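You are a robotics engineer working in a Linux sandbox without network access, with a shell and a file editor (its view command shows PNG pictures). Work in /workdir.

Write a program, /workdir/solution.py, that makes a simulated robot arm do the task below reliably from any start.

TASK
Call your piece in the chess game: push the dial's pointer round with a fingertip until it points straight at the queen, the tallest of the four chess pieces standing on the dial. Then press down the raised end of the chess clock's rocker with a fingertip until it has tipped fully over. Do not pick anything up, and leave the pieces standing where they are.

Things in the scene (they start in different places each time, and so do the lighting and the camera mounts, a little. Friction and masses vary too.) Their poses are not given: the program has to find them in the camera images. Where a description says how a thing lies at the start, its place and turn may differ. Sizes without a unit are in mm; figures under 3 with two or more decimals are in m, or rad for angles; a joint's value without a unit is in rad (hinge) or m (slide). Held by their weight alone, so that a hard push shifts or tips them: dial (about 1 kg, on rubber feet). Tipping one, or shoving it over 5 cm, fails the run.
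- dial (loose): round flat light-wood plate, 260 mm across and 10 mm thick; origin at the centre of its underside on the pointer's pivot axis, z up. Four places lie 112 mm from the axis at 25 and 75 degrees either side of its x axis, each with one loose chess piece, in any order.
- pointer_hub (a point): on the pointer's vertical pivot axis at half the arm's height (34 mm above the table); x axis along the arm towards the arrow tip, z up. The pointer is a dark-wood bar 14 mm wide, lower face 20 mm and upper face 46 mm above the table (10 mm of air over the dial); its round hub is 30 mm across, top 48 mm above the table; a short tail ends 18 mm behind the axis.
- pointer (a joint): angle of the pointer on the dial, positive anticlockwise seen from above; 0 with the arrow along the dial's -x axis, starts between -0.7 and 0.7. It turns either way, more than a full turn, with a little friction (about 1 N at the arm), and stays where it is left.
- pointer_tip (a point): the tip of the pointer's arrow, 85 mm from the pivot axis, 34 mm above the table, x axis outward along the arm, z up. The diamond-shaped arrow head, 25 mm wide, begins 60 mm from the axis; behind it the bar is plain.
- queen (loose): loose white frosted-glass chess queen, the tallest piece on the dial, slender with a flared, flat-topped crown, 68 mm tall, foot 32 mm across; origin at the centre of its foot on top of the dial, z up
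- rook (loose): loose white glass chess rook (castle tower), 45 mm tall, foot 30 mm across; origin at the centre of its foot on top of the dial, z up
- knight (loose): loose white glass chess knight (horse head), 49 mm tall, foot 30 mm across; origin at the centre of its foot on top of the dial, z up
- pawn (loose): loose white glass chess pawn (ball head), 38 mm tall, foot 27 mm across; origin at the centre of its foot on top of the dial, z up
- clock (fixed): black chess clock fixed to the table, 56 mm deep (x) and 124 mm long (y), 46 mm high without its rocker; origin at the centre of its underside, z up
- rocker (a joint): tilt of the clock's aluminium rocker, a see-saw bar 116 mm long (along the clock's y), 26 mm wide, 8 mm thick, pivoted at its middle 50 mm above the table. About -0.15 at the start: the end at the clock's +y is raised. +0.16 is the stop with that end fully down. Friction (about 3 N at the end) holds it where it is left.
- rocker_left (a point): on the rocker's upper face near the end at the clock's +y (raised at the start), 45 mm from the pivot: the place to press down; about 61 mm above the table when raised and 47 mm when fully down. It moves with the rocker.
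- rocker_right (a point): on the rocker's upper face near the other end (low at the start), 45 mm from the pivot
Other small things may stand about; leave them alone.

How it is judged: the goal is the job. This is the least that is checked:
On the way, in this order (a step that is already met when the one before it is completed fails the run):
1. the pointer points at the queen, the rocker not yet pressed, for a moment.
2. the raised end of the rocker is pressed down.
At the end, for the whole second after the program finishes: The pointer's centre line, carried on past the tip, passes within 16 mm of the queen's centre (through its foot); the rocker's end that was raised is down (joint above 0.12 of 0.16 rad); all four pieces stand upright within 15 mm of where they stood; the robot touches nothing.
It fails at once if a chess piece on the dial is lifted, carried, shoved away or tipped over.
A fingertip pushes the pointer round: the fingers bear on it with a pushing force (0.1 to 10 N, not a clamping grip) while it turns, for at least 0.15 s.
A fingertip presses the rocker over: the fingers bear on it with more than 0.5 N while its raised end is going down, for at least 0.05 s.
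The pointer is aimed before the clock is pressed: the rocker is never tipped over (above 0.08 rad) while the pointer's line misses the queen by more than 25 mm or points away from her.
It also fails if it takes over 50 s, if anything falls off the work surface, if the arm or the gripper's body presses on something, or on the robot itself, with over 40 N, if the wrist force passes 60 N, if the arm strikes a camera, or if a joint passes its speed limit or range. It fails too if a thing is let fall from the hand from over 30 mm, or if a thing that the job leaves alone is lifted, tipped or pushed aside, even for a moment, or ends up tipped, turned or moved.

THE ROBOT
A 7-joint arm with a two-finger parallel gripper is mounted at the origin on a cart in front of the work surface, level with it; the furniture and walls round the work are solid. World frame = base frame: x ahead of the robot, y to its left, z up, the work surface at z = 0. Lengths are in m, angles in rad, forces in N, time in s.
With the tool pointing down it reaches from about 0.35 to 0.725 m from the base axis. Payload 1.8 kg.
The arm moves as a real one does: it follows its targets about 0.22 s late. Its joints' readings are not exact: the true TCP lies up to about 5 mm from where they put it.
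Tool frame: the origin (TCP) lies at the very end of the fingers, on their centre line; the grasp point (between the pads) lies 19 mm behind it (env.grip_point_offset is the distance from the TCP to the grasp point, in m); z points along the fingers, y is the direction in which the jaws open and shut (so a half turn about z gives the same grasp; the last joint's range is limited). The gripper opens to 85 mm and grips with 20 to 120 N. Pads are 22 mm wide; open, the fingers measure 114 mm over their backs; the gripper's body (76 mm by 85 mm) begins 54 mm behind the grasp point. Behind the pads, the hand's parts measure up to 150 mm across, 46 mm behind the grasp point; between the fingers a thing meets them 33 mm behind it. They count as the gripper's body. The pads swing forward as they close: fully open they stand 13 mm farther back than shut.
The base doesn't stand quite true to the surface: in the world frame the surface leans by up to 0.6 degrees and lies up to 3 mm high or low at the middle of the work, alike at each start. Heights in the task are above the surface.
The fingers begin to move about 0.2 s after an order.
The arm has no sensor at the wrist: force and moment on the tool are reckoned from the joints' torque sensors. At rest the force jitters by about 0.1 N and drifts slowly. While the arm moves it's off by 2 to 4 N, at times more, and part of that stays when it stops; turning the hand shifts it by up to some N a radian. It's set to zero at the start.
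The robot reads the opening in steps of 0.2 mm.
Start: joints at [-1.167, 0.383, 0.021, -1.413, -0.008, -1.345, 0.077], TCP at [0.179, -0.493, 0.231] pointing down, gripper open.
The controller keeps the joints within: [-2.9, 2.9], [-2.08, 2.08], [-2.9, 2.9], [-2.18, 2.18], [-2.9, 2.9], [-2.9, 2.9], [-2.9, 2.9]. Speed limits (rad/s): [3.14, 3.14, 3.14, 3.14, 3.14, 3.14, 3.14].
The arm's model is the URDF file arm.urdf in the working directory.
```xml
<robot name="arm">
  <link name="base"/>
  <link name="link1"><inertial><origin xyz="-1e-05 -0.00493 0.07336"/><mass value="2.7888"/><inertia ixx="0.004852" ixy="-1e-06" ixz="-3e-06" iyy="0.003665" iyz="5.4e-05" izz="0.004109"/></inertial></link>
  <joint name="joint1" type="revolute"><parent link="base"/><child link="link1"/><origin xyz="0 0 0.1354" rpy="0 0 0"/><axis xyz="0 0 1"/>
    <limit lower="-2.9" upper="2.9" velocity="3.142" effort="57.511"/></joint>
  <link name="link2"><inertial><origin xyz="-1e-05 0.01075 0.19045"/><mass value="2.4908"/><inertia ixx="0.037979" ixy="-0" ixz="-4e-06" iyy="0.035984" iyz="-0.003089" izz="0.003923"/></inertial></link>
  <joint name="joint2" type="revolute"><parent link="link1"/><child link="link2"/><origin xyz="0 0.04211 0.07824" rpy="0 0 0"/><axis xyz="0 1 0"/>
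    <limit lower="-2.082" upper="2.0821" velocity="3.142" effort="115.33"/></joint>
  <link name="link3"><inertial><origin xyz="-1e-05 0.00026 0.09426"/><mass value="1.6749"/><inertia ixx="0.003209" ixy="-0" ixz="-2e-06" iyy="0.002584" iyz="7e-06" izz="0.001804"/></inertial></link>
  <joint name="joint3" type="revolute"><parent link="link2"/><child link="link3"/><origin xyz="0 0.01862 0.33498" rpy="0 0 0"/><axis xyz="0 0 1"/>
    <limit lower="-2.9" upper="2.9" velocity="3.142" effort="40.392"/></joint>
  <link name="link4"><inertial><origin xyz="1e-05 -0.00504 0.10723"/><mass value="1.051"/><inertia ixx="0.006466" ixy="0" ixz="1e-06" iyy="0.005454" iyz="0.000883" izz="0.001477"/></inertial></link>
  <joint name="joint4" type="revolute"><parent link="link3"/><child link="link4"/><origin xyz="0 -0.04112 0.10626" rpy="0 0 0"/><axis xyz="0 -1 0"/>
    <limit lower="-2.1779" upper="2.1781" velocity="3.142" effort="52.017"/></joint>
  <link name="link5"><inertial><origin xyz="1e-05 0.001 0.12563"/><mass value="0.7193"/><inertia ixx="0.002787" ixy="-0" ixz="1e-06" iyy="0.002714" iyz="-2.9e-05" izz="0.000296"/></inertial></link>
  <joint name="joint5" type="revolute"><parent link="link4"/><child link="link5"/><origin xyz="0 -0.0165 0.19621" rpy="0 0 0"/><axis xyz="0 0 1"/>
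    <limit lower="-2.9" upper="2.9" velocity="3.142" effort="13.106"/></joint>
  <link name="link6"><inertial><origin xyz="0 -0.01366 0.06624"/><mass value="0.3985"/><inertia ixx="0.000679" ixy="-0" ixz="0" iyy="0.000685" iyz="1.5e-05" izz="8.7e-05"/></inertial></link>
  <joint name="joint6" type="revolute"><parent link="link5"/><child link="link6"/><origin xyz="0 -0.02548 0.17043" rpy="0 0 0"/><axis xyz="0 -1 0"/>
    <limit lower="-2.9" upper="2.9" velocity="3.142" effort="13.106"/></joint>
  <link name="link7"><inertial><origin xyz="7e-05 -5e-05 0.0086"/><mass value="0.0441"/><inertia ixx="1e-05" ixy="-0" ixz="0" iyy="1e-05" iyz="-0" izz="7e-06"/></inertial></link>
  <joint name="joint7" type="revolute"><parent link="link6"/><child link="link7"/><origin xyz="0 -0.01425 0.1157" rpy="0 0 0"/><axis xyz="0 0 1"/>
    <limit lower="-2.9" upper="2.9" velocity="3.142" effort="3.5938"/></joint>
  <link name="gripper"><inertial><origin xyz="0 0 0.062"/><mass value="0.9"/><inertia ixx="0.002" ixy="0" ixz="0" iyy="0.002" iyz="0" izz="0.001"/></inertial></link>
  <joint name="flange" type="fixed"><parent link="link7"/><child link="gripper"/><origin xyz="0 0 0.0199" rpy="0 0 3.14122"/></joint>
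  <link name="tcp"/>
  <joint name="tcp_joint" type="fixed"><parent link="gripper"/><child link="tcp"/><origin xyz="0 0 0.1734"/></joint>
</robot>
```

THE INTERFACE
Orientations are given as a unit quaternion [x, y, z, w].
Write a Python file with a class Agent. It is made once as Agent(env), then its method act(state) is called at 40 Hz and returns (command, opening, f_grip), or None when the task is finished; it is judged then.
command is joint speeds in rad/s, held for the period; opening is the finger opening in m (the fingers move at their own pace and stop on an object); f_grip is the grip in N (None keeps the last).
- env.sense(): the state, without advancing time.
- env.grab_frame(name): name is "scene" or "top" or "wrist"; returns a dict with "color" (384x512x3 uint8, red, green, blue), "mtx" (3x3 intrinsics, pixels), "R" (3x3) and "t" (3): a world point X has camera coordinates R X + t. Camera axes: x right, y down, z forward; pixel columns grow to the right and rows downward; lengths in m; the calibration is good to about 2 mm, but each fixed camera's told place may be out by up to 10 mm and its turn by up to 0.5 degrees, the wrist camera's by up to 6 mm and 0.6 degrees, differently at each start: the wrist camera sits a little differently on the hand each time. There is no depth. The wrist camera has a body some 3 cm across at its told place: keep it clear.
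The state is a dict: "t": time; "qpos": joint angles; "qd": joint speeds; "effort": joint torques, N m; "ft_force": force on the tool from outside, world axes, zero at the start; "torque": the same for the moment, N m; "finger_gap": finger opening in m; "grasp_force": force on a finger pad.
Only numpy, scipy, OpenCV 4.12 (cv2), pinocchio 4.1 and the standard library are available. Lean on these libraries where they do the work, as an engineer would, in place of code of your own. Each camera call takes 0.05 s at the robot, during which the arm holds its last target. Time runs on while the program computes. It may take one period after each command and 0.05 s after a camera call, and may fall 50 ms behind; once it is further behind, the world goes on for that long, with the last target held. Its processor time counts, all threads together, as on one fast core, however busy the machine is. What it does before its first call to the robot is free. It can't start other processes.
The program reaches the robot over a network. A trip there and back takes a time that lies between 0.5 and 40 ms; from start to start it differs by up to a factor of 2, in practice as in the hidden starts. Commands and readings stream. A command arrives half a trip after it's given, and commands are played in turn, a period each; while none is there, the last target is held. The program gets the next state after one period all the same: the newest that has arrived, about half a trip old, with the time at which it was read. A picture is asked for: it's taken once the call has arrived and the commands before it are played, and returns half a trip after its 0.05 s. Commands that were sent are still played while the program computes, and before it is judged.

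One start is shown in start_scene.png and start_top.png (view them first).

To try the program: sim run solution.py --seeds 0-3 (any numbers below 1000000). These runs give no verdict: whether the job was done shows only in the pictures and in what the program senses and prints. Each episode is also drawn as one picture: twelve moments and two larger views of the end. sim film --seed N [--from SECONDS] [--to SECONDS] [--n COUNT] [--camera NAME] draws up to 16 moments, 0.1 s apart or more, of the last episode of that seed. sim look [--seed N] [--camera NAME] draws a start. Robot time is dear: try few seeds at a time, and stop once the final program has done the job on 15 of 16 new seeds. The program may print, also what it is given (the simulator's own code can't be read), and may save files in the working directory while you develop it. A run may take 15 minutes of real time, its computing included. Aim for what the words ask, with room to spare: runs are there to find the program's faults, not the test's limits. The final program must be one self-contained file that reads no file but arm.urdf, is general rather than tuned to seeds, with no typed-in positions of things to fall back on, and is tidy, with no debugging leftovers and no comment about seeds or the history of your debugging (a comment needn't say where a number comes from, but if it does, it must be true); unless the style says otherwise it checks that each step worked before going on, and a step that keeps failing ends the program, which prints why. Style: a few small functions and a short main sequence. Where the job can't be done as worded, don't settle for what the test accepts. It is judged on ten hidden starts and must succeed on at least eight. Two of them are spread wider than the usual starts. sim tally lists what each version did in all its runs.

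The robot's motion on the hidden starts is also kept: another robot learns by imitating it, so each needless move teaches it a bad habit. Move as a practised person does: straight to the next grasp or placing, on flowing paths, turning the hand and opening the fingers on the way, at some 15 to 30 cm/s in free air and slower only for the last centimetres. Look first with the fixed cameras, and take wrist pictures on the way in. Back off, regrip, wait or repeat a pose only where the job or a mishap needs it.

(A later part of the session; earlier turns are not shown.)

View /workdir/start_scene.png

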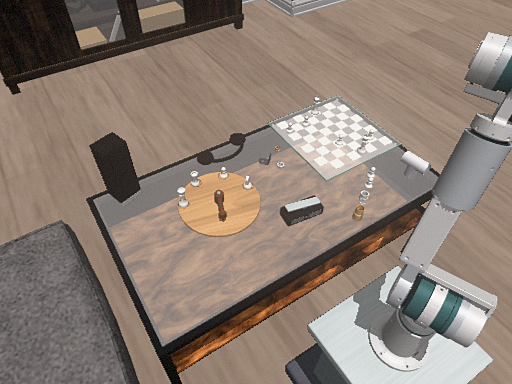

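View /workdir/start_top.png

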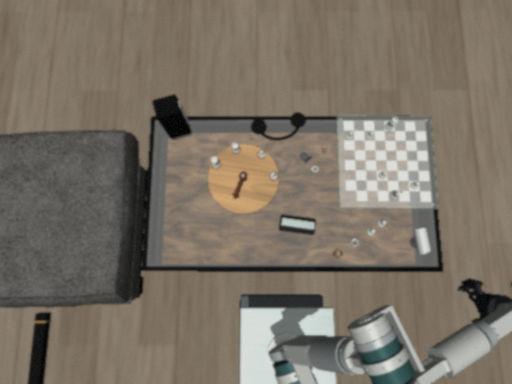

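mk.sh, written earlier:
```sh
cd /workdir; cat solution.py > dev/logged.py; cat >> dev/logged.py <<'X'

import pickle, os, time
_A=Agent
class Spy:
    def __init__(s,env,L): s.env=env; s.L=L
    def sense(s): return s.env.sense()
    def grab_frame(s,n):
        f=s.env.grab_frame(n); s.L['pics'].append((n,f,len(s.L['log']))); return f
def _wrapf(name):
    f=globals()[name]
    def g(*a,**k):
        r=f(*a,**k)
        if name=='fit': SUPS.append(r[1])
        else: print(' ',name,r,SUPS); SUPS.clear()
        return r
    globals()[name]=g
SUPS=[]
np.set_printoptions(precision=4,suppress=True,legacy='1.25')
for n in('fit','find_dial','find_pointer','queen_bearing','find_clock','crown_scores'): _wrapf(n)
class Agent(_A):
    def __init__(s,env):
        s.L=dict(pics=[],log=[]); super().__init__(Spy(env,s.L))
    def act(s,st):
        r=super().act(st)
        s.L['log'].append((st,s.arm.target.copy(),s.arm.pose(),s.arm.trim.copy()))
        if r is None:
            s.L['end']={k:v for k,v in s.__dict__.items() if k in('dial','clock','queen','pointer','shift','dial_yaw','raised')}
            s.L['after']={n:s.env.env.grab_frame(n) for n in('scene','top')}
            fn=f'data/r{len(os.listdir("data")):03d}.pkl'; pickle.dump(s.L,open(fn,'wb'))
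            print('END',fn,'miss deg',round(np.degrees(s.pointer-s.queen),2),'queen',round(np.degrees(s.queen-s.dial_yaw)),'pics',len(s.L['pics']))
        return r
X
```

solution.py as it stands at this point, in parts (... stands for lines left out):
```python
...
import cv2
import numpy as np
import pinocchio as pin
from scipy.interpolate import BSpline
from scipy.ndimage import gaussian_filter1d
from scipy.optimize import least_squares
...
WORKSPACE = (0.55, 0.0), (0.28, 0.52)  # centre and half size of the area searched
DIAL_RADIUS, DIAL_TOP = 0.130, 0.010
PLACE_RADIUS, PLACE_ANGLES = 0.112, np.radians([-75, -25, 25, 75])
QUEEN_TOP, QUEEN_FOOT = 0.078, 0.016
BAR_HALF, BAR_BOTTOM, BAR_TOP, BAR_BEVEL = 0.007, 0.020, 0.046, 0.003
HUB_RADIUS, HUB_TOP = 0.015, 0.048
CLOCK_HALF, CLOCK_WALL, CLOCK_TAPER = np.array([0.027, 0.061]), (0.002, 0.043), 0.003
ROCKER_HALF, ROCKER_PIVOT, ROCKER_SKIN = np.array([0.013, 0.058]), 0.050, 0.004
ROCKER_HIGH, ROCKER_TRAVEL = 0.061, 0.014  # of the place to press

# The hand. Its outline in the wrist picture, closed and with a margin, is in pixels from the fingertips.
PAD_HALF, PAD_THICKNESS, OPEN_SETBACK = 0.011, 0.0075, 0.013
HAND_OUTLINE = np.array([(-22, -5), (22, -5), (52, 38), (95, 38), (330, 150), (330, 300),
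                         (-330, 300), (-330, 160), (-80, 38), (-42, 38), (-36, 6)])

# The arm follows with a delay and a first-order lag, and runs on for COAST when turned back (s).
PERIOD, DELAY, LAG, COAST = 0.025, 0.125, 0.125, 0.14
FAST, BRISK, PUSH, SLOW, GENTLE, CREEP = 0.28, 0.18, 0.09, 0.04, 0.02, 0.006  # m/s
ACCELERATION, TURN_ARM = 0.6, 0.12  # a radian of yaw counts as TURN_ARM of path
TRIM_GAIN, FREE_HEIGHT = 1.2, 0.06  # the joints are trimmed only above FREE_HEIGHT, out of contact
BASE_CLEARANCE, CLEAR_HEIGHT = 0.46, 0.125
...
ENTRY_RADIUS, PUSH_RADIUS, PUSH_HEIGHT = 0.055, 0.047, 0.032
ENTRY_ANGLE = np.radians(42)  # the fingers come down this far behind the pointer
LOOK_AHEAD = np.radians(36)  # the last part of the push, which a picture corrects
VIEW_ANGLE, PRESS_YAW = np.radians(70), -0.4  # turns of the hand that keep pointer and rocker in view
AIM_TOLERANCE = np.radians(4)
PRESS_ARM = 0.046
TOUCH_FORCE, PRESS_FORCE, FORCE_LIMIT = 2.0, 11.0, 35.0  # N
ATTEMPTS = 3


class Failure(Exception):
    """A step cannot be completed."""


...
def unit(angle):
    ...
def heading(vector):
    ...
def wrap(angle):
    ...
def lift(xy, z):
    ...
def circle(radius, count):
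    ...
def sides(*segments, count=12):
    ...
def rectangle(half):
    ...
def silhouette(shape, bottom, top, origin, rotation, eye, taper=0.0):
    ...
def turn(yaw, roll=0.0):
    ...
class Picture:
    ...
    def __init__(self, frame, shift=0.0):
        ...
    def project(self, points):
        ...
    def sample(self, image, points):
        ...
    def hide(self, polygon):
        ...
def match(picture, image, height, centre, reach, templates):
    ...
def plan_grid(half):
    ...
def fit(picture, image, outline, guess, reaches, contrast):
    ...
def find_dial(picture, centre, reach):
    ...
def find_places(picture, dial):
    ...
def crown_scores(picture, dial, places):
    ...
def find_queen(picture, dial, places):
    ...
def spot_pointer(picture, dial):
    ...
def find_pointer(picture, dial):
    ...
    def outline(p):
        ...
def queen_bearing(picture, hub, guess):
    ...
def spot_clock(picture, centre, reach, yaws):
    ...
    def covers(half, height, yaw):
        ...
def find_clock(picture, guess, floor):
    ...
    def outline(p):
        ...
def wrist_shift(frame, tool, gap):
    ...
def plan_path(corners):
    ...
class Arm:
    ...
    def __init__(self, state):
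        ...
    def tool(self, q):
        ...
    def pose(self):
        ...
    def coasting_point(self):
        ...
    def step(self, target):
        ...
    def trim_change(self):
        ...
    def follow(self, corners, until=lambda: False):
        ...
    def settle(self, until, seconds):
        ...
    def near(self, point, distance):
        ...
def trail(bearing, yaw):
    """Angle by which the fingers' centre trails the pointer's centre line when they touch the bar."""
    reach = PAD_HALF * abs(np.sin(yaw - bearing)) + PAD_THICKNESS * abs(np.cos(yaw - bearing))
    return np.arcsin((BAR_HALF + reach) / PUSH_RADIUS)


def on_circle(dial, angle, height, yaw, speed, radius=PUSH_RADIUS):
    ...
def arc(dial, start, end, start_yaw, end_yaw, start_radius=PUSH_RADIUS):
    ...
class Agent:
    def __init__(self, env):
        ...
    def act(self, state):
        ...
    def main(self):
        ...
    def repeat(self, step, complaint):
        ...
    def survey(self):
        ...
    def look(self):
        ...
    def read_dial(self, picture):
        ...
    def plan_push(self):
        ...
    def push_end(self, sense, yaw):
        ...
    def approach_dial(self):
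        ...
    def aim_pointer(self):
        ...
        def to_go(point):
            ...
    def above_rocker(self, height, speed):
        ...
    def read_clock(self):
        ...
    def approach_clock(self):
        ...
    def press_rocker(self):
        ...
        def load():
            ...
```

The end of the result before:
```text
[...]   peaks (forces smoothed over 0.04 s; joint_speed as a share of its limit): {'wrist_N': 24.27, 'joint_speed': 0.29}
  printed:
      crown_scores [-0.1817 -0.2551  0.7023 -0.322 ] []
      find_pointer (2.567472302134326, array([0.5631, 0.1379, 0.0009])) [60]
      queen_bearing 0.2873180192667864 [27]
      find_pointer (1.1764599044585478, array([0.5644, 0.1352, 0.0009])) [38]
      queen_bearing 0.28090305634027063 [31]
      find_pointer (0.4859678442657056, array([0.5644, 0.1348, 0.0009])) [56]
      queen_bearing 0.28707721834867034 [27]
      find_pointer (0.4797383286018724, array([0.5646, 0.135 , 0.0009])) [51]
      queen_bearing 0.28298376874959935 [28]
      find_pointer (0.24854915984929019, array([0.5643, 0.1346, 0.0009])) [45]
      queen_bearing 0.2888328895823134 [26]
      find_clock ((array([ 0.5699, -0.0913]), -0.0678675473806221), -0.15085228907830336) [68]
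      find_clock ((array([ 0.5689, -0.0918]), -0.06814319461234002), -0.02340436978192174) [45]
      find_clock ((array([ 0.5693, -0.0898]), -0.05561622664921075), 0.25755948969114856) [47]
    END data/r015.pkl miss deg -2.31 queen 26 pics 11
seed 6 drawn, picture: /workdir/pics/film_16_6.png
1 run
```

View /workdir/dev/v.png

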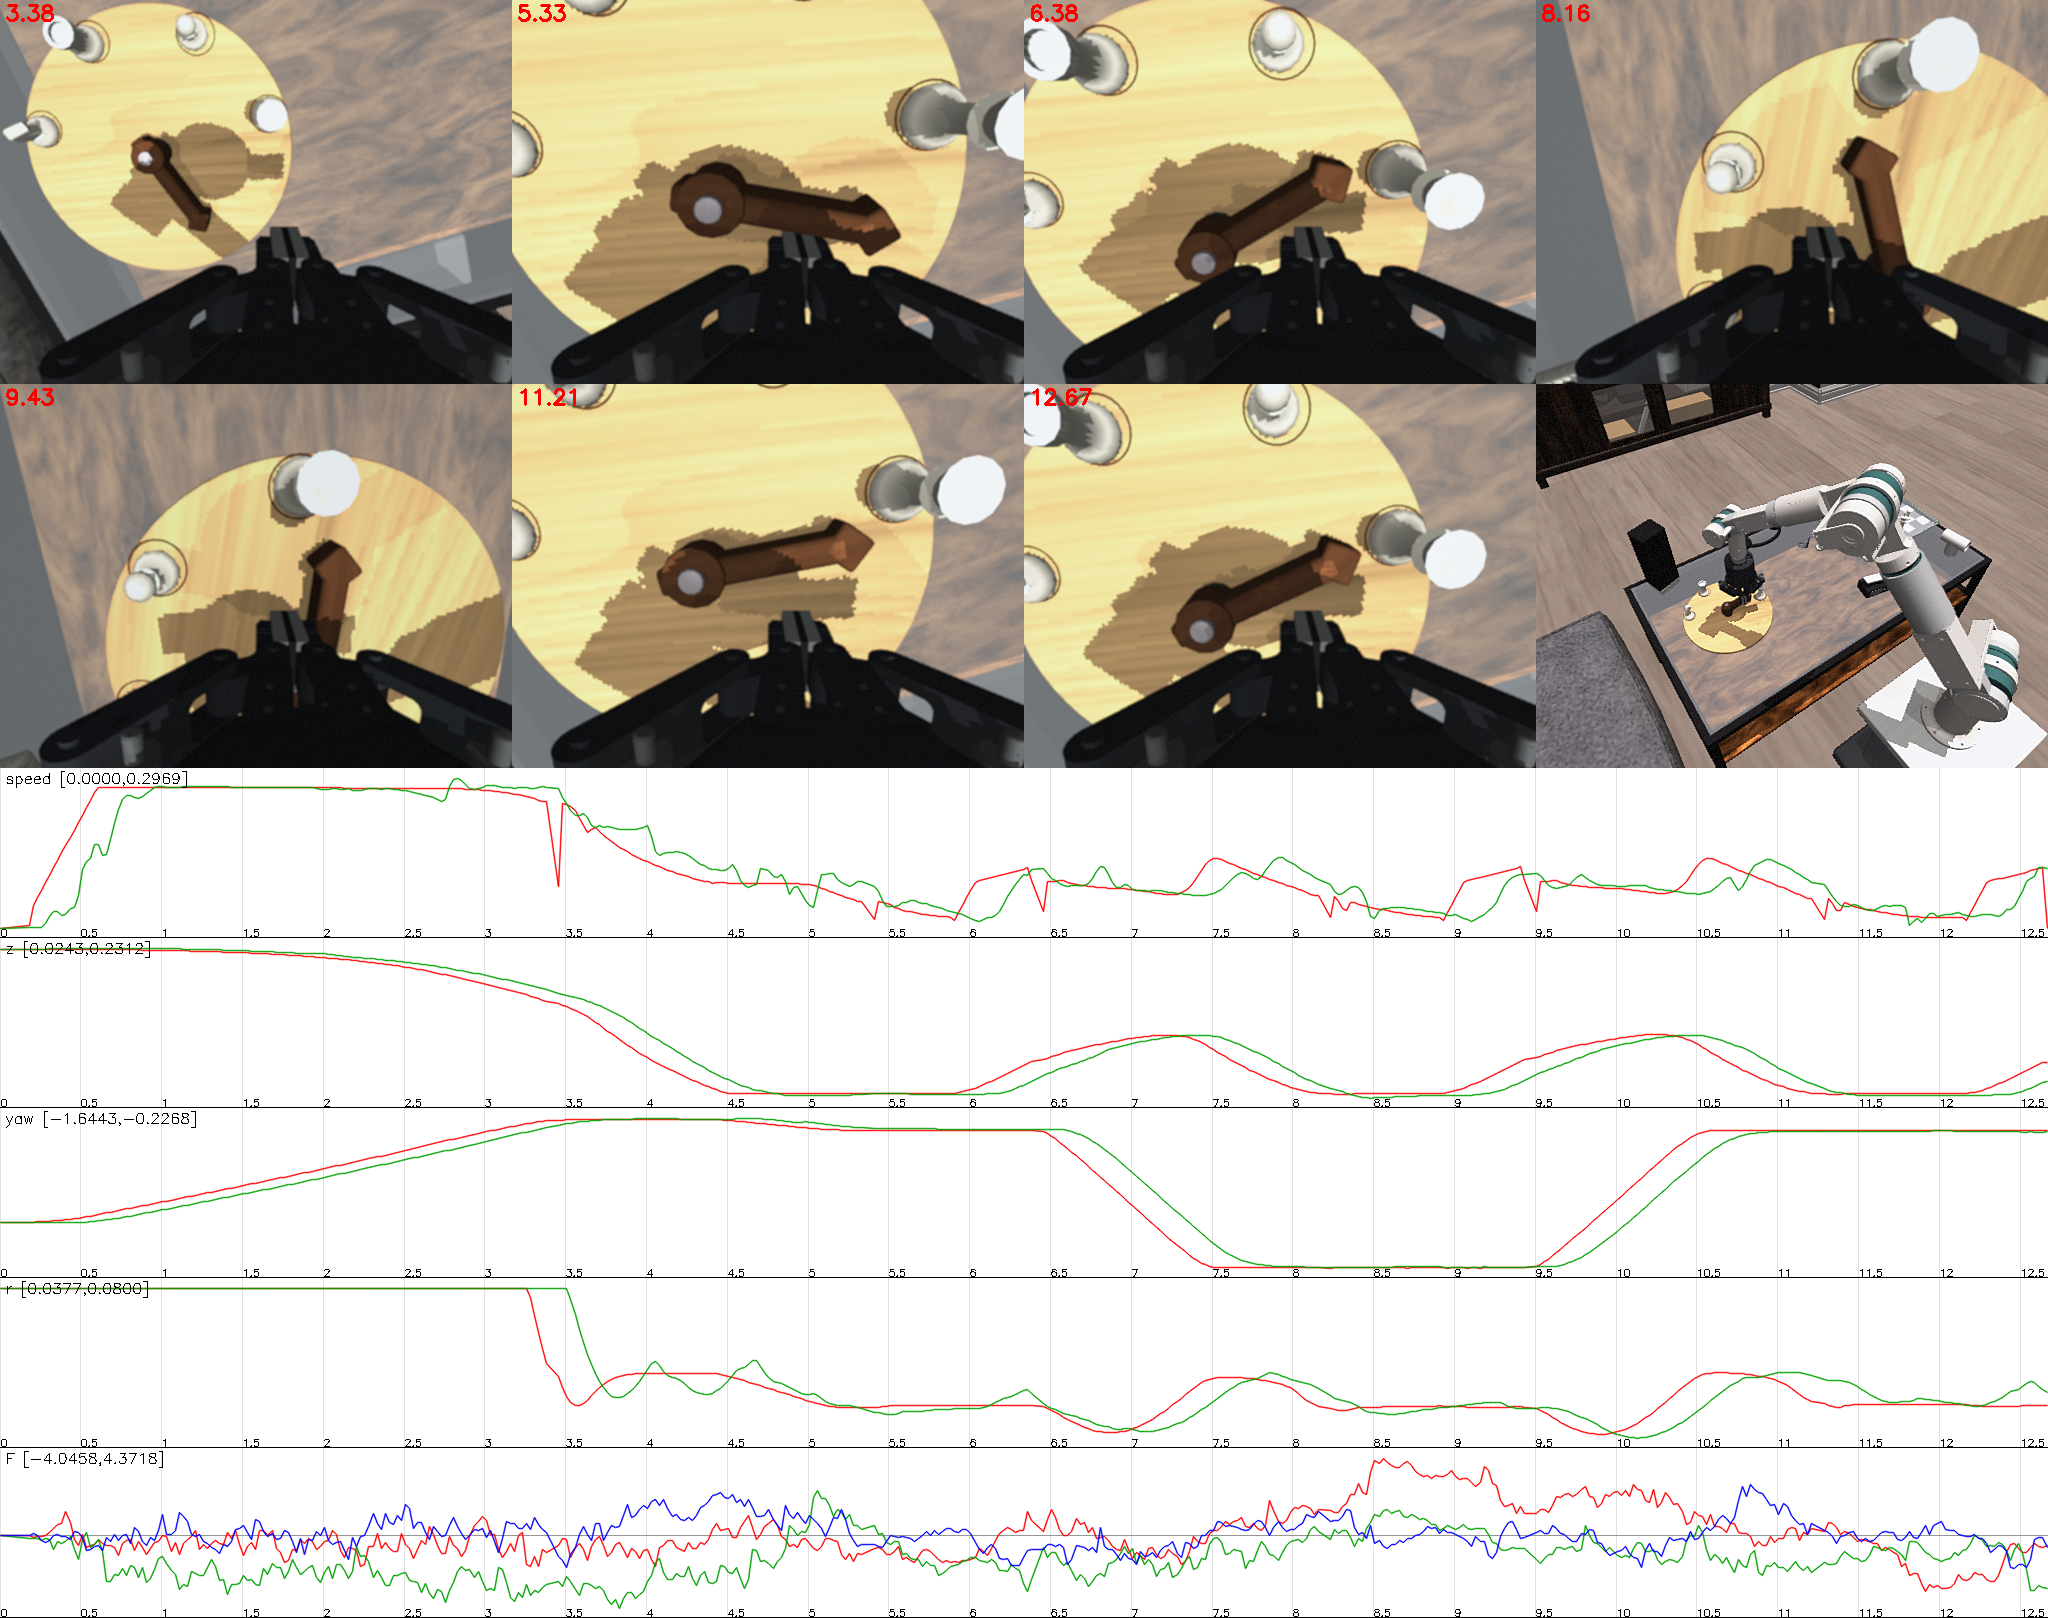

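```bash
cd /workdir; python - <<'E'
s=open('solution.py').read()
s=s.replace("""    reach = PAD_HALF * abs(np.sin(yaw - bearing)) + PAD_THICKNESS * abs(np.cos(yaw - bearing))
""","""    reach = (FINGER_CORNERS @ abs(unit(yaw - bearing - np.pi / 2))).max()
""")
s=s.replace("HAND_OUTLINE = np","FINGER_CORNERS = np.array([(PAD_HALF, PAD_THICKNESS), (0.009, 0.0145)])  # pad and back, closed, in tool x and y\nHAND_OUTLINE = np",1)
s=s.replace("ATTEMPTS = 3","ATTEMPTS = 4")
open('solution.py','w').write(s)
E
tail -12 dev/inj1.py | sed -n '/^_B=/,$p' > /tmp/inj; sh dev/mk.sh; cat dev/logged.py /tmp/inj > dev/inj1.py; sim run dev/inj1.py --seeds 5 | grep -v "find_dial"; cat solution.py; awk 'length>120' solution.py
```

```text
seed 5: ran (14.72 s)
  peaks (forces smoothed over 0.04 s; joint_speed as a share of its limit): {'wrist_N': 23.69, 'joint_speed': 0.4}
  printed:
      crown_scores [ 0.6565 -0.2609 -0.1827 -0.2399] []
      find_pointer (3.4225024659068626, array([ 0.5654,  0.2905, -0.0012])) [60]
      queen_bearing -1.5623076733745795 [30]
      find_pointer (4.221863993852664, array([ 0.5655,  0.2894, -0.0012])) [39]
      queen_bearing -1.5634785545800713 [28]
      find_pointer (4.929172928753578, array([ 0.5657,  0.2895, -0.0012])) [41]
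      queen_bearing -1.5707669575803342 [28]
      find_pointer (4.917311287826391, array([ 0.5646,  0.2891, -0.0012])) [41]
      queen_bearing -1.5757060363171205 [28]
      find_pointer (4.693299783412867, array([ 0.5645,  0.2892, -0.0012])) [32]
      queen_bearing -1.5707991337281186 [26]
      find_clock ((array([ 0.3988, -0.1486]), -0.18420190258781355), -0.14502523583118945) [57]
      find_clock ((array([ 0.3998, -0.1482]), -0.18052162549916487), 0.1884728341339262) [58]
    END data/r016.pkl miss deg -1.09 queen -76 pics 10
seed 5 drawn, picture: /workdir/pics/film_17_5.png
1 run
"""Push the dial's pointer round to the queen, then press the chess clock.

The fixed cameras give the layout. Wrist pictures taken on the move refine it and check each step.
Both pushes are made with the closed fingers pointing down.
"""
import cv2
import numpy as np
import pinocchio as pin
from scipy.interpolate import BSpline
from scipy.ndimage import gaussian_filter1d
from scipy.optimize import least_squares

# The things (m, rad); heights are above the table.
WORKSPACE = (0.55, 0.0), (0.28, 0.52)  # centre and half size of the area searched
DIAL_RADIUS, DIAL_TOP = 0.130, 0.010
PLACE_RADIUS, PLACE_ANGLES = 0.112, np.radians([-75, -25, 25, 75])
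QUEEN_TOP, QUEEN_FOOT = 0.078, 0.016
BAR_HALF, BAR_BOTTOM, BAR_TOP, BAR_BEVEL = 0.007, 0.020, 0.046, 0.003
HUB_RADIUS, HUB_TOP = 0.015, 0.048
CLOCK_HALF, CLOCK_WALL, CLOCK_TAPER = np.array([0.027, 0.061]), (0.002, 0.043), 0.003
ROCKER_HALF, ROCKER_PIVOT, ROCKER_SKIN = np.array([0.013, 0.058]), 0.050, 0.004
ROCKER_HIGH, ROCKER_TRAVEL = 0.061, 0.014  # of the place to press

# The hand. Its outline in the wrist picture, closed and with a margin, is in pixels from the fingertips.
PAD_HALF, PAD_THICKNESS, OPEN_SETBACK = 0.011, 0.0075, 0.013
FINGER_CORNERS = np.array([(PAD_HALF, PAD_THICKNESS), (0.009, 0.0145)])  # pad and back, closed, in tool x and y
HAND_OUTLINE = np.array([(-22, -5), (22, -5), (52, 38), (95, 38), (330, 150), (330, 300),
                         (-330, 300), (-330, 160), (-80, 38), (-42, 38), (-36, 6)])

# The arm follows with a delay and a first-order lag, and runs on for COAST when turned back (s).
PERIOD, DELAY, LAG, COAST = 0.025, 0.125, 0.125, 0.14
FAST, BRISK, PUSH, SLOW, GENTLE, CREEP = 0.28, 0.18, 0.09, 0.04, 0.02, 0.006  # m/s
ACCELERATION, TURN_ARM = 0.6, 0.12  # a radian of yaw counts as TURN_ARM of path
TRIM_GAIN, FREE_HEIGHT = 1.2, 0.06  # the joints are trimmed only above FREE_HEIGHT, out of contact
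BASE_CLEARANCE, CLEAR_HEIGHT = 0.46, 0.125

# The push and the press.
ENTRY_RADIUS, PUSH_RADIUS, PUSH_HEIGHT = 0.055, 0.047, 0.032
ENTRY_ANGLE = np.radians(42)  # the fingers come down this far behind the pointer
LOOK_AHEAD = np.radians(36)  # the last part of the push, which a picture corrects
VIEW_ANGLE, PRESS_YAW = np.radians(70), -0.4  # turns of the hand that keep pointer and rocker in view
AIM_TOLERANCE = np.radians(4)
PRESS_ARM = 0.046
TOUCH_FORCE, PRESS_FORCE, FORCE_LIMIT = 2.0, 11.0, 35.0  # N
ATTEMPTS = 4


class Failure(Exception):
    """A step cannot be completed."""


# ---------------------------------------------------------------- geometry

def unit(angle):
    return np.stack([np.cos(angle), np.sin(angle)], -1)


def heading(vector):
    return np.arctan2(vector[1], vector[0])


def wrap(angle):
    return (angle + np.pi) % (2 * np.pi) - np.pi


def lift(xy, z):
    return np.concatenate([xy, np.broadcast_to(z, xy.shape[:-1])[..., None]], -1)


def circle(radius, count):
    """Points on a circle and their outward normals."""
    normals = unit(np.linspace(0, 2 * np.pi, count, endpoint=False))
    return radius * normals, normals


def sides(*segments, count=12):
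    """Points along anticlockwise outline segments, short of their ends, and their outward normals."""
    start, end = np.array(segments, float).transpose(1, 0, 2)
    along = end - start
    points = start[:, None] + np.linspace(0.15, 0.85, count)[:, None] * along[:, None]
    normals = along[:, ::-1] * [1, -1] / np.linalg.norm(along, axis=1, keepdims=True)
    return points.reshape(-1, 2), np.repeat(normals, count, 0)


def rectangle(half):
    corners = half * [(1, -1), (1, 1), (-1, 1), (-1, -1)]
    return sides(*zip(corners, np.roll(corners, -1, 0)))


def silhouette(shape, bottom, top, origin, rotation, eye, taper=0.0):
    """Outline of an extruded shape seen from above: the lower edge of the walls that face the eye,
    the upper edge (set in by taper) of the others. Returns world points and outward directions."""
    points, normals = shape
    lower, upper = lift(points, bottom), lift(points - taper * normals, top)
    walls = lift(normals * (top - bottom), taper)
    facing = (((eye - origin) @ rotation - lower) * walls).sum(1, keepdims=True) > 0
    return origin + np.where(facing, lower, upper) @ rotation.T, lift(normals, 0) @ rotation.T


def turn(yaw, roll=0.0):
    return pin.rpy.rpyToMatrix(roll, 0.0, yaw)


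# ---------------------------------------------------------------- pictures

class Picture:
    """A camera frame with maps that shadows hardly change: wood (both kinds), and the red pointer."""

    def __init__(self, frame, shift=0.0):
        self.mtx, self.R, self.t = frame["mtx"], frame["R"], frame["t"] + shift
        self.eye = -self.R.T @ self.t
        r, g, b = cv2.split(cv2.GaussianBlur(frame["color"].astype(np.float32), (3, 3), 0.6) + 8)
        self.wood, self.red, self.light = np.log(g / b), np.log(r / g) + 0.15 * np.log(255 / g), b

    def project(self, points):
        pixels = (points @ self.R.T + self.t) @ self.mtx.T
        return pixels[..., :2] / pixels[..., 2:]

    def sample(self, image, points):
        """Values at a 2-D array of world points; NaN where they cannot be seen."""
        pixels = self.project(points).astype(np.float32)
        return cv2.remap(image, pixels, None, cv2.INTER_LINEAR, borderValue=np.nan)

    def hide(self, polygon):
        for image in (self.wood, self.red, self.light):
            cv2.fillPoly(image, [polygon.astype(np.int32)], np.nan)


def match(picture, image, height, centre, reach, templates):
    """Best place of any template on a level plane near centre: (xy, template index, correlation)."""
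    rim = len(templates[0]) // 2
    grid = centre + plan_grid(np.add(reach, rim * 0.004))
    plan = picture.sample(image, lift(grid, height))
    plan = np.nan_to_num(plan, nan=np.nanmedian(image[::8, ::8]))
    scores = np.array([cv2.matchTemplate(plan, t.astype(np.float32), cv2.TM_CCOEFF_NORMED) for t in templates])
    index, i, j = np.unravel_index(scores.argmax(), scores.shape)
    return grid[i + rim, j + rim], index, scores.max()


def plan_grid(half):
    """Offsets of a level grid, 4 mm apart."""
    axes = [np.arange(-n, n + 1) * 0.004 for n in np.round(np.broadcast_to(half, 2) / 0.004)]
    return np.stack(np.meshgrid(*axes, indexing="ij"), -1)


def fit(picture, image, outline, guess, reaches, contrast):
    """Move outline(parameters) onto the edges where the image falls outward, searching ever nearer.
    Returns the parameters and the number of outline points that lie on an edge."""
    parameters, support = np.array(guess, float), 0
    for reach in reaches:
        points, outward = outline(parameters)
        across = picture.project(points + np.cross([0, 0, 1e-3], outward)) - picture.project(points)
        across = across[:, ::-1] * [1, -1] / np.linalg.norm(across, axis=1, keepdims=True)
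        step = 0.5 * np.linalg.norm(points[0] - picture.eye) / picture.mtx[0, 0]
        offsets = np.arange(-np.ceil(reach / step) - 3, np.ceil(reach / step) + 4) * step
        profile = picture.sample(image, points[:, None] + offsets[:, None] * outward[:, None])
        fall = np.nan_to_num(profile[:, :-6] - profile[:, 6:])
        strong = fall.max(1) > contrast
        if strong.sum() < 3 * len(parameters):
            return parameters, 0
        near_peak = abs(np.arange(fall.shape[1]) - fall.argmax(1)[:, None]) <= 3
        weights = np.maximum(fall - 0.5 * fall.max(1, keepdims=True), 1e-9) * near_peak
        edges = picture.project(points + (weights @ offsets[3:-3] / weights.sum(1))[:, None] * outward)
        result = least_squares(lambda p: ((picture.project(outline(p)[0]) - edges) * across).sum(1)[strong],
                               parameters, loss="cauchy" if reach == reaches[-1] else "soft_l1", f_scale=0.8,
                               x_scale="jac", ftol=1e-3, max_nfev=10)
        parameters, support = result.x, int((abs(result.fun) < 1.2).sum())
    return parameters, support


# ---------------------------------------------------------------- finding the things

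def find_dial(picture, centre, reach):
    """Centre of the dial's underside. Its apparent size gives the height."""
    disc = np.linalg.norm(plan_grid(DIAL_RADIUS + 0.02), axis=-1) < DIAL_RADIUS
    xy, _, _ = match(picture, picture.wood, DIAL_TOP, centre, reach, [disc])
    rim = circle(DIAL_RADIUS, 90)
    dial, support = fit(picture, picture.wood, lambda p: silhouette(rim, 0, DIAL_TOP, p, np.eye(3), picture.eye),
                        [*xy, 0], (0.025, 0.005), 0.12)
    if support < 20:
        raise Failure("cannot find the dial")
    return dial


def find_places(picture, dial):
    """World bearings of the four places: the turn of the dial at which the feet hide the most wood."""
    degrees = np.arange(360)
    foot = np.vstack([circle(radius, 12)[0] for radius in (0.006, 0.011, 0.014)])
    feet = PLACE_RADIUS * unit(np.radians(degrees))[:, None] + foot
    wood = picture.sample(picture.wood, dial + lift(feet, DIAL_TOP + 0.003)).mean(1)
    total = sum(np.roll(wood, -round(angle)) for angle in np.degrees(PLACE_ANGLES))
    return wrap(np.radians(np.nanargmin(total))) + PLACE_ANGLES


def crown_scores(picture, dial, places):
    """For each place, how much more clearly the white ends at the queen's height than at a lower one."""
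    white = np.log(np.maximum(picture.light, np.median(picture.light[::4, ::4]))) - picture.wood
    heights, scores = np.arange(0.03, 0.125, 0.002), []
    for place in places:
        foot = dial[:2] + PLACE_RADIUS * unit(place)
        width = foot + np.outer([-0.003, 0, 0.003], unit(heading(foot - picture.eye[:2]) + np.pi / 2))
        profile = picture.sample(white, np.array([lift(width, dial[2] + height) for height in heights])).mean(1)
        below, above = np.minimum(profile[:-10], profile[2:-8]), np.maximum(profile[7:-3], profile[10:])
        ends, tall = heights[4:-6], heights[4:-6] > QUEEN_TOP + 0.002
        fall = below - above
        scores.append(fall[tall & (ends < QUEEN_TOP + 0.024)].max() - 0.5 * fall[ends < QUEEN_TOP - 0.006].max())
    return np.array(scores)


def find_queen(picture, dial, places):
    scores = crown_scores(picture, dial, places)
    second, best = np.sort(scores)[-2:]
    if not best - second > 0.08:
        raise Failure("cannot tell which piece is the queen")
    return places[scores.argmax()]


def spot_pointer(picture, dial):
    """Rough bearing of the pointer: the reddest ray from the axis."""
    angles = np.radians(np.arange(0, 360, 2))
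    rays = unit(angles)[:, None] * np.linspace(0.025, 0.075, 20)[:, None]
    red = picture.sample(picture.red, dial + lift(rays, 0.5 * (BAR_BOTTOM + BAR_TOP)))
    redness = np.nan_to_num(red - np.nanmedian(red)).mean(1)
    return angles[gaussian_filter1d(redness, 4, mode="wrap").argmax()]


def find_pointer(picture, dial):
    """The pointer's bearing and the foot of its axis, or None if too little of it shows."""
    bar = sides([(0.014, -BAR_HALF), (0.062, -BAR_HALF)], [(0.062, BAR_HALF), (0.014, BAR_HALF)], count=12)
    head = sides([(0.0725, -0.0125), (0.085, 0)], [(0.085, 0), (0.0725, 0.0125)], count=8)
    hub = [part[np.r_[5:15, 22:32]] for part in circle(HUB_RADIUS, 36)]
    parts = [(bar, BAR_BOTTOM + BAR_BEVEL, BAR_TOP - BAR_BEVEL), (head, BAR_BOTTOM, BAR_TOP), (hub, BAR_BOTTOM, HUB_TOP)]

    def outline(p):
        origin = np.r_[p[:2], dial[2]]
        points, outward = map(np.vstack, zip(*(silhouette(*part, origin, turn(p[2]), picture.eye) for part in parts)))
        return points - p[3] * outward, outward  # blur makes the dark wood look thinner, by p[3]

    guess = [*dial[:2], spot_pointer(picture, dial), 0]
    (x, y, angle, _), support = fit(picture, picture.red, outline, guess, (0.009, 0.004, 0.002), 0.14)
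    return (angle, np.array([x, y, dial[2]])) if support >= 18 else None


def queen_bearing(picture, hub, guess):
    """Bearing of the queen's foot from the hub; the guess if too little of the foot shows."""
    foot = circle(QUEEN_FOOT, 40)
    xy, support = fit(
        picture, -picture.wood,
        lambda p: silhouette(foot, DIAL_TOP, DIAL_TOP + 0.003, lift(p, hub[2]), np.eye(3), picture.eye),
        hub[:2] + PLACE_RADIUS * unit(guess), (0.008, 0.003), 0.12)
    return guess + wrap(heading(xy - hub[:2]) - guess) if support >= 14 else guess


def spot_clock(picture, centre, reach, yaws):
    """Rough place and turn of the clock: a light bar between dark flanks."""
    grid = plan_grid(0.076)
    slant = (centre + grid - picture.eye[:2]) / (picture.eye[2] - ROCKER_PIVOT)

    def covers(half, height, yaw):
        return (abs((grid + slant * (ROCKER_PIVOT - height)) @ turn(yaw)[:2, :2]) < half).all(-1)

    templates = [np.where(covers(ROCKER_HALF, ROCKER_PIVOT + ROCKER_SKIN, yaw), 0.6,
                          -1.0 * (covers(CLOCK_HALF, 0, yaw) | covers(CLOCK_HALF - CLOCK_TAPER, CLOCK_WALL[1], yaw)))
                 for yaw in yaws]
    xy, index, score = match(picture, np.log(picture.light), ROCKER_PIVOT, centre, reach, templates)
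    if score < 0.35:
        raise Failure("cannot find the clock")
    return xy, yaws[index]


def find_clock(picture, guess, floor):
    """The clock's place and yaw, and the rocker's tilt: positive with the end at +y down."""
    body, rocker = rectangle(CLOCK_HALF), rectangle(ROCKER_HALF)
    body = [part[abs(body[0][:, 0]) > ROCKER_HALF[0]] for part in body]

    def outline(p):
        origin = lift(p[:2], floor)
        dark, outward = silhouette(body, *CLOCK_WALL, origin, turn(p[2]), picture.eye, CLOCK_TAPER)
        light, inward = silhouette(rocker, 0, ROCKER_SKIN, origin + [0, 0, ROCKER_PIVOT],
                                   turn(p[2], -p[3]), picture.eye)
        return np.vstack([dark, light]), np.vstack([-outward, inward])

    xy, yaw = spot_clock(picture, guess[0], 0.036, [guess[1]])
    pose, support = fit(picture, picture.light, outline, [*xy, yaw, 0], (0.008, 0.004, 0.002), 15)
< truncated lines 304-317 >
...      picture, -picture.light,
        lambda p: silhouette(pads, OPEN_SETBACK, OPEN_SETBACK, tool.translation + p, upright, picture.eye),
        np.zeros(3), (0.009, 0.006, 0.002), 15)
    if support < 16:
        raise Failure("cannot see the fingertips in the wrist picture")
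    return picture.R @ offset


# ---------------------------------------------------------------- the arm

def plan_path(corners):
    """Round off corners (x, y, z, yaw, speed): distances along the path, poses, and speeds that allow for
    its bends and for braking."""
    degree = min(2, len(corners) - 1)
    knots = np.r_[[0] * degree, np.linspace(0, 1, len(corners) - degree + 1), [1] * degree]
    path = BSpline(knots, corners, degree)(np.linspace(0, 1, 40 * len(corners)))
    steps = np.diff(path[:, :4], axis=0) * [1, 1, 1, TURN_ARM]
    sizes = np.linalg.norm(steps, axis=1) + 1e-9
    bends = np.linalg.norm(np.diff(steps / sizes[:, None], axis=0), axis=1) / sizes[1:] + 1e-9
    lengths = np.r_[0, np.cumsum(sizes)]
    squares = np.minimum(path[:, 4] ** 2, np.r_[np.inf, 2 * ACCELERATION / bends, 0]) + 2 * ACCELERATION * lengths
    squares = np.minimum.accumulate(squares[::-1])[::-1] - 2 * ACCELERATION * lengths
    return lengths, path[:, :4], np.sqrt(np.maximum(squares, 0))


class Arm:
    """Leads the downward-pointing hand along smooth paths of poses (x, y, z, yaw)."""

    def __init__(self, state):
        self.model = pin.buildModelFromUrdf("arm.urdf")
        self.data, self.tcp = self.model.createData(), self.model.getFrameId("tcp")
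        self.state = state
        self.q, self.expected, self.trim = state["qpos"].copy(), state["qpos"].copy(), np.zeros(7)
        self.history = [(state["t"], self.q)]
        self.target, self.velocity, self.speed = self.pose(), np.zeros(4), 0.0

    def tool(self, q):
        pin.framesForwardKinematics(self.model, self.data, q)
        return self.data.oMf[self.tcp].copy()

    def pose(self):
        """Where the joint readings put the hand."""
        tool = self.tool(self.state["qpos"])
        return np.r_[tool.translation, heading(tool.rotation[:, 0])]

    def coasting_point(self):
        """Where the hand will come to rest if told to stop now."""
        return self.tool(self.state["qpos"] + COAST * self.state["qd"]).translation

    def step(self, target):
        """Joint speeds that take the target pose there in one period."""
        tool = self.tool(self.q)
        spin = pin.log3(turn(target[3], np.pi) @ tool.rotation.T)
        error = np.r_[target[:3] - tool.translation, np.clip(spin[:2], -0.002, 0.002), spin[2]]
        jacobian = pin.computeFrameJacobian(self.model, self.data, self.q, self.tcp, pin.LOCAL_WORLD_ALIGNED)
        inverse = jacobian.T @ np.linalg.inv(jacobian @ jacobian.T + 1e-5 * np.eye(6))
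        posture = np.array([0, 0, -0.03 * self.q[2], 0, 0, 0, 0])  # keeps the elbow up
        change = posture + inverse @ (error - jacobian @ posture)
        change /= max(1.0, abs(change).max() / (2.4 * PERIOD))
        self.q = self.q + change
        self.target, self.velocity = target, (target - self.target) / PERIOD
        return (change + self.trim_change()) / PERIOD

    def trim_change(self):
        """Integral action on what the joints fall short of the lagged target, against friction."""
        now, (before, _) = self.state["t"], self.history[-1]
        self.history = self.history[-12:] + [(now, self.q)]
        times, targets = zip(*self.history)
        delayed = np.array([np.interp(now - DELAY, times, joint) for joint in np.transpose(targets)])
        self.expected += (delayed - self.expected) * (1 - np.exp((before - now) / LAG))
        gain = TRIM_GAIN if min(self.target[2], self.pose()[2]) > FREE_HEIGHT else 0.0
        change = np.clip(self.trim + gain * PERIOD * (self.expected - self.state["qpos"]), -0.03, 0.03) - self.trim
        self.trim += change
        return change

    def follow(self, corners, until=lambda: False):
        """Flow past corners (x, y, z, yaw, speed) and stop at the last, or hand over at speed on until()."""
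        start = np.r_[self.target, max(self.speed, corners[0][4])]
        lead = [start + np.r_[0.12 * self.velocity, 0]] if self.speed > CREEP else []
        lengths, poses, speeds = plan_path(np.array([start, *lead, *corners]))
        done = 0.0
        while done < lengths[-1]:
            if until():
                return
            wanted = max(np.interp(done + self.speed * PERIOD, lengths, speeds), CREEP)
            self.speed += np.clip(wanted - self.speed, -2 * ACCELERATION * PERIOD, ACCELERATION * PERIOD)
            done += self.speed * PERIOD
            yield self.step(np.array([np.interp(done, lengths, column) for column in poses.T]))
        self.speed = 0.0

    def settle(self, until, seconds):
        """Hold the target while the arm catches up."""
        self.speed = 0.0
        for _ in range(round(seconds / PERIOD)):
            if until():
                return
            yield self.step(self.target)

    def near(self, point, distance):
        """A test: is the hand within distance of point (given as xy or xyz)?"""
        return lambda: np.linalg.norm(self.pose()[:len(point)] - point) < distance


# ---------------------------------------------------------------- pushing the pointer

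def trail(bearing, yaw):
    """Angle by which the fingers' centre trails the pointer's centre line when they touch the bar."""
    reach = (FINGER_CORNERS @ abs(unit(yaw - bearing - np.pi / 2))).max()
    return np.arcsin((BAR_HALF + reach) / PUSH_RADIUS)


def on_circle(dial, angle, height, yaw, speed, radius=PUSH_RADIUS):
    return np.r_[dial[:2] + radius * unit(angle), dial[2] + height, yaw, speed]


def arc(dial, start, end, start_yaw, end_yaw, start_radius=PUSH_RADIUS):
    """Corners of a push. At first the hand turns, and spirals in as the fingers roll along the bar;
    towards the end it slows."""
    corners, span = [], abs(end - start)
    for angle in np.linspace(start, end, 2 + int(span / 0.2)):
        left = abs(end - angle)
        early = np.clip((left - LOOK_AHEAD) / max(span - LOOK_AHEAD, 0.3), 0, 1)
        corners.append(on_circle(dial, angle, PUSH_HEIGHT, end_yaw + early * (start_yaw - end_yaw),
                                 np.interp(left, [0, 0.8], [GENTLE, PUSH]),
                                 PUSH_RADIUS + early * (start_radius - PUSH_RADIUS)))
    return corners


# ---------------------------------------------------------------- the job

class Agent:
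    def __init__(self, env):
        self.env = env
        self.arm = Arm(env.sense())
        self.aim_offset = 0.0  # learnt from a push that missed
        self.raised = 1.0  # which end of the clock's y axis is up; checked on the way in
        self.steps = self.main()

    def act(self, state):
        self.arm.state = state
        try:
            if np.linalg.norm(state["ft_force"]) > FORCE_LIMIT:
                raise Failure("the hand met something unexpected")
            return next(self.steps), 0.0, 20.0
        except StopIteration:
            return None
        except Failure as reason:
            print("Stopped:", reason)
            return None

    def main(self):
        self.survey()
        yield from self.approach_dial()
        yield from self.repeat(self.aim_pointer, "the pointer does not point at the queen")
        yield from self.approach_clock()
        yield from self.repeat(self.press_rocker, "the rocker does not tip over")

    def repeat(self, step, complaint):
        for _ in range(ATTEMPTS):
            if (yield from step()):
                return
        raise Failure(complaint)

    def survey(self):
        """Find everything with the fixed cameras, and calibrate the wrist camera on the open fingers."""
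        scene, top = (Picture(self.env.grab_frame(name)) for name in ("scene", "top"))
        wrist, tool = self.env.grab_frame("wrist"), self.arm.tool(self.arm.state["qpos"])
        self.shift = wrist_shift(wrist, tool, self.arm.state["finger_gap"])
        self.hand_mask = Picture(wrist, self.shift).project(tool.act(np.array([PAD_HALF, 0, 0]))) + HAND_OUTLINE
        self.clock = spot_clock(top, *WORKSPACE, np.radians(np.arange(-90, 90, 7.5)))
        dial = find_dial(scene, *WORKSPACE)
        places = find_places(scene, dial)
        self.dial, self.dial_yaw, self.queen = lift(dial[:2], 0), places.mean(), find_queen(scene, dial, places)
        home = self.dial_yaw + np.sign(self.queen - self.dial_yaw) * np.pi  # go round by the queen's side
        self.pointer = home + wrap(spot_pointer(scene, dial) - home)

    def look(self):
        """A wrist picture with the hand masked out."""
        picture = Picture(self.env.grab_frame("wrist"), self.shift)
        picture.hide(self.hand_mask)
        return picture

    def read_dial(self, picture):
        """Update the axis and the bearings of pointer and queen; False if the pointer does not show."""
        found = find_pointer(picture, self.dial)
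        if found is None:
            return False
        self.pointer, self.dial = self.pointer + wrap(found[0] - self.pointer), found[1]
        self.queen = queen_bearing(picture, self.dial, self.queen)
        return True

    def plan_push(self):
        """The sense of the push, the hand's last yaw, and the corners from above the dial to the queen."""
        sense = np.sign(self.queen - self.pointer)
        last_yaw = self.dial_yaw + np.clip(self.queen + sense * VIEW_ANGLE - self.dial_yaw, -1.4, 1.4)
        yaw = self.dial_yaw if abs(self.queen - self.pointer) > LOOK_AHEAD else last_yaw
        entry = self.pointer - sense * ENTRY_ANGLE
        return sense, last_yaw, [on_circle(self.dial, entry, CLEAR_HEIGHT, yaw, BRISK, ENTRY_RADIUS),
                                 on_circle(self.dial, entry, PUSH_HEIGHT + 0.012, yaw, PUSH, ENTRY_RADIUS),
                                 *arc(self.dial, entry + sense * 0.1, self.push_end(sense, last_yaw),
                                      yaw, last_yaw, ENTRY_RADIUS)]

    def push_end(self, sense, yaw):
        """Bearing of the fingers from the axis when the pointer is on the queen."""
        return self.queen - sense * trail(self.queen, yaw) + self.aim_offset

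    def approach_dial(self):
        """Swing round the base towards the dial and take a closer look on the way in."""
        above, low = self.plan_push()[2][:2]
        middle = 0.5 * (np.r_[self.arm.target, FAST] + above)
        middle[:2] *= max(1.0, BASE_CLEARANCE / np.linalg.norm(middle[:2]))
        middle[2], middle[4] = self.arm.target[2], FAST
        view = above + np.r_[0.07 * unit(heading(middle - above)), 0.045, 0, FAST - BRISK]
        yield from self.arm.follow([middle, view, above, low], self.arm.near(above[:2], 0.12))
        picture = self.look()
        self.dial = find_dial(picture, self.dial[:2], 0.04)
        self.read_dial(picture)

    def aim_pointer(self):
        """Push the pointer round, correcting the end of the push from a picture; check it while rising."""
        arm, (sense, yaw, corners) = self.arm, self.plan_push()

        def to_go(point):
            return sense * wrap(self.push_end(sense, yaw) - heading(point[:2] - self.dial[:2]))

        yield from arm.follow(corners, lambda: 0 < to_go(arm.pose()) < LOOK_AHEAD + 0.1
                              and arm.pose()[2] < self.dial[2] + BAR_TOP)
        self.read_dial(self.look())
        end = self.push_end(sense, yaw)
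        rest = arc(self.dial, end - sense * max(to_go(arm.target), 0), end, arm.target[3], yaw)[1:]
        give = [on_circle(self.dial, end + sense * extra, PUSH_HEIGHT, yaw, GENTLE) for extra in (0.15, 0.3, 0.4)]
        yield from arm.follow(rest + give, lambda: to_go(arm.coasting_point()) < 0)

        arm.speed = 0.0
        yield from arm.follow([on_circle(self.dial, end - sense * 0.2, PUSH_HEIGHT + 0.01, yaw, PUSH),
                               on_circle(self.dial, end - sense * 0.2, CLEAR_HEIGHT + 0.02, yaw, BRISK)],
                              lambda: arm.pose()[2] > self.dial[2] + HUB_TOP)
        seen = self.read_dial(self.look())
        self.aim_offset += 0.5 * np.clip(self.queen - self.pointer, -0.15, 0.15)
        return seen and abs(self.queen - self.pointer) < AIM_TOLERANCE

    def above_rocker(self, height, speed):
        """A corner over the rocker's raised end."""
        xy, yaw = self.clock
        return np.r_[xy + self.raised * PRESS_ARM * unit(yaw + np.pi / 2), self.dial[2] + height, yaw + PRESS_YAW, speed]

    def read_clock(self):
        """Update the clock's place from a wrist picture; returns the rocker's tilt."""
        self.clock, tilt = find_clock(self.look(), self.clock, self.dial[2])
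        return tilt

    def approach_clock(self):
        """Rise clear of the pieces, cross to the clock, and see on the way which end is raised."""
        arm, above = self.arm, self.above_rocker(CLEAR_HEIGHT, BRISK)
        top = np.r_[arm.target[:2], above[2] + 0.015, arm.target[3], BRISK]
        cross = 0.5 * (top + above) + [0, 0, 0.015, 0.3 * (above[3] - top[3]), FAST - BRISK]
        yield from arm.follow([top, cross, above, self.above_rocker(ROCKER_HIGH, SLOW)], arm.near(above[:2], 0.085))
        if self.read_clock() > 0.04:
            self.raised = -1.0

    def press_rocker(self):
        """Come down until the rocker is felt, ease it onto its stop, then rise and check it in a picture."""
        arm = self.arm
        yield from arm.follow([self.above_rocker(ROCKER_HIGH + 0.04, BRISK), self.above_rocker(ROCKER_HIGH + 0.005, SLOW),
                               self.above_rocker(ROCKER_HIGH - 0.03, GENTLE)],
                              lambda: arm.pose()[2] < self.dial[2] + ROCKER_HIGH + 0.022)
        unloaded = arm.state["ft_force"][2]

        def load():
            return arm.state["ft_force"][2] - unloaded

        yield from arm.follow([self.above_rocker(ROCKER_HIGH - 0.03, CREEP)], lambda: load() > TOUCH_FORCE)
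        stop = min(arm.pose()[2] - ROCKER_TRAVEL, arm.target[2] - 0.001) - self.dial[2]
        arm.speed = CREEP
        yield from arm.follow([self.above_rocker(stop, GENTLE)], lambda: load() > PRESS_FORCE)
        yield from arm.follow([self.above_rocker(stop - 0.015, CREEP)], lambda: load() > PRESS_FORCE)
        felt, arm.speed = load() > PRESS_FORCE, 0.0
        yield from arm.follow([self.above_rocker(CLEAR_HEIGHT - 0.015, BRISK)])
        yield from arm.settle(arm.near(arm.target[:3], 0.015), 0.5)
        return self.raised * self.read_clock() > 0.1 and felt
    parts = [(bar, BAR_BOTTOM + BAR_BEVEL, BAR_TOP - BAR_BEVEL), (head, BAR_BOTTOM, BAR_TOP), (hub, BAR_BOTTOM, HUB_TOP)]
        return np.r_[xy + self.raised * PRESS_ARM * unit(yaw + np.pi / 2), self.dial[2] + height, yaw + PRESS_YAW, speed]
        yield from arm.follow([self.above_rocker(ROCKER_HIGH + 0.04, BRISK), self.above_rocker(ROCKER_HIGH + 0.005, SLOW),
```

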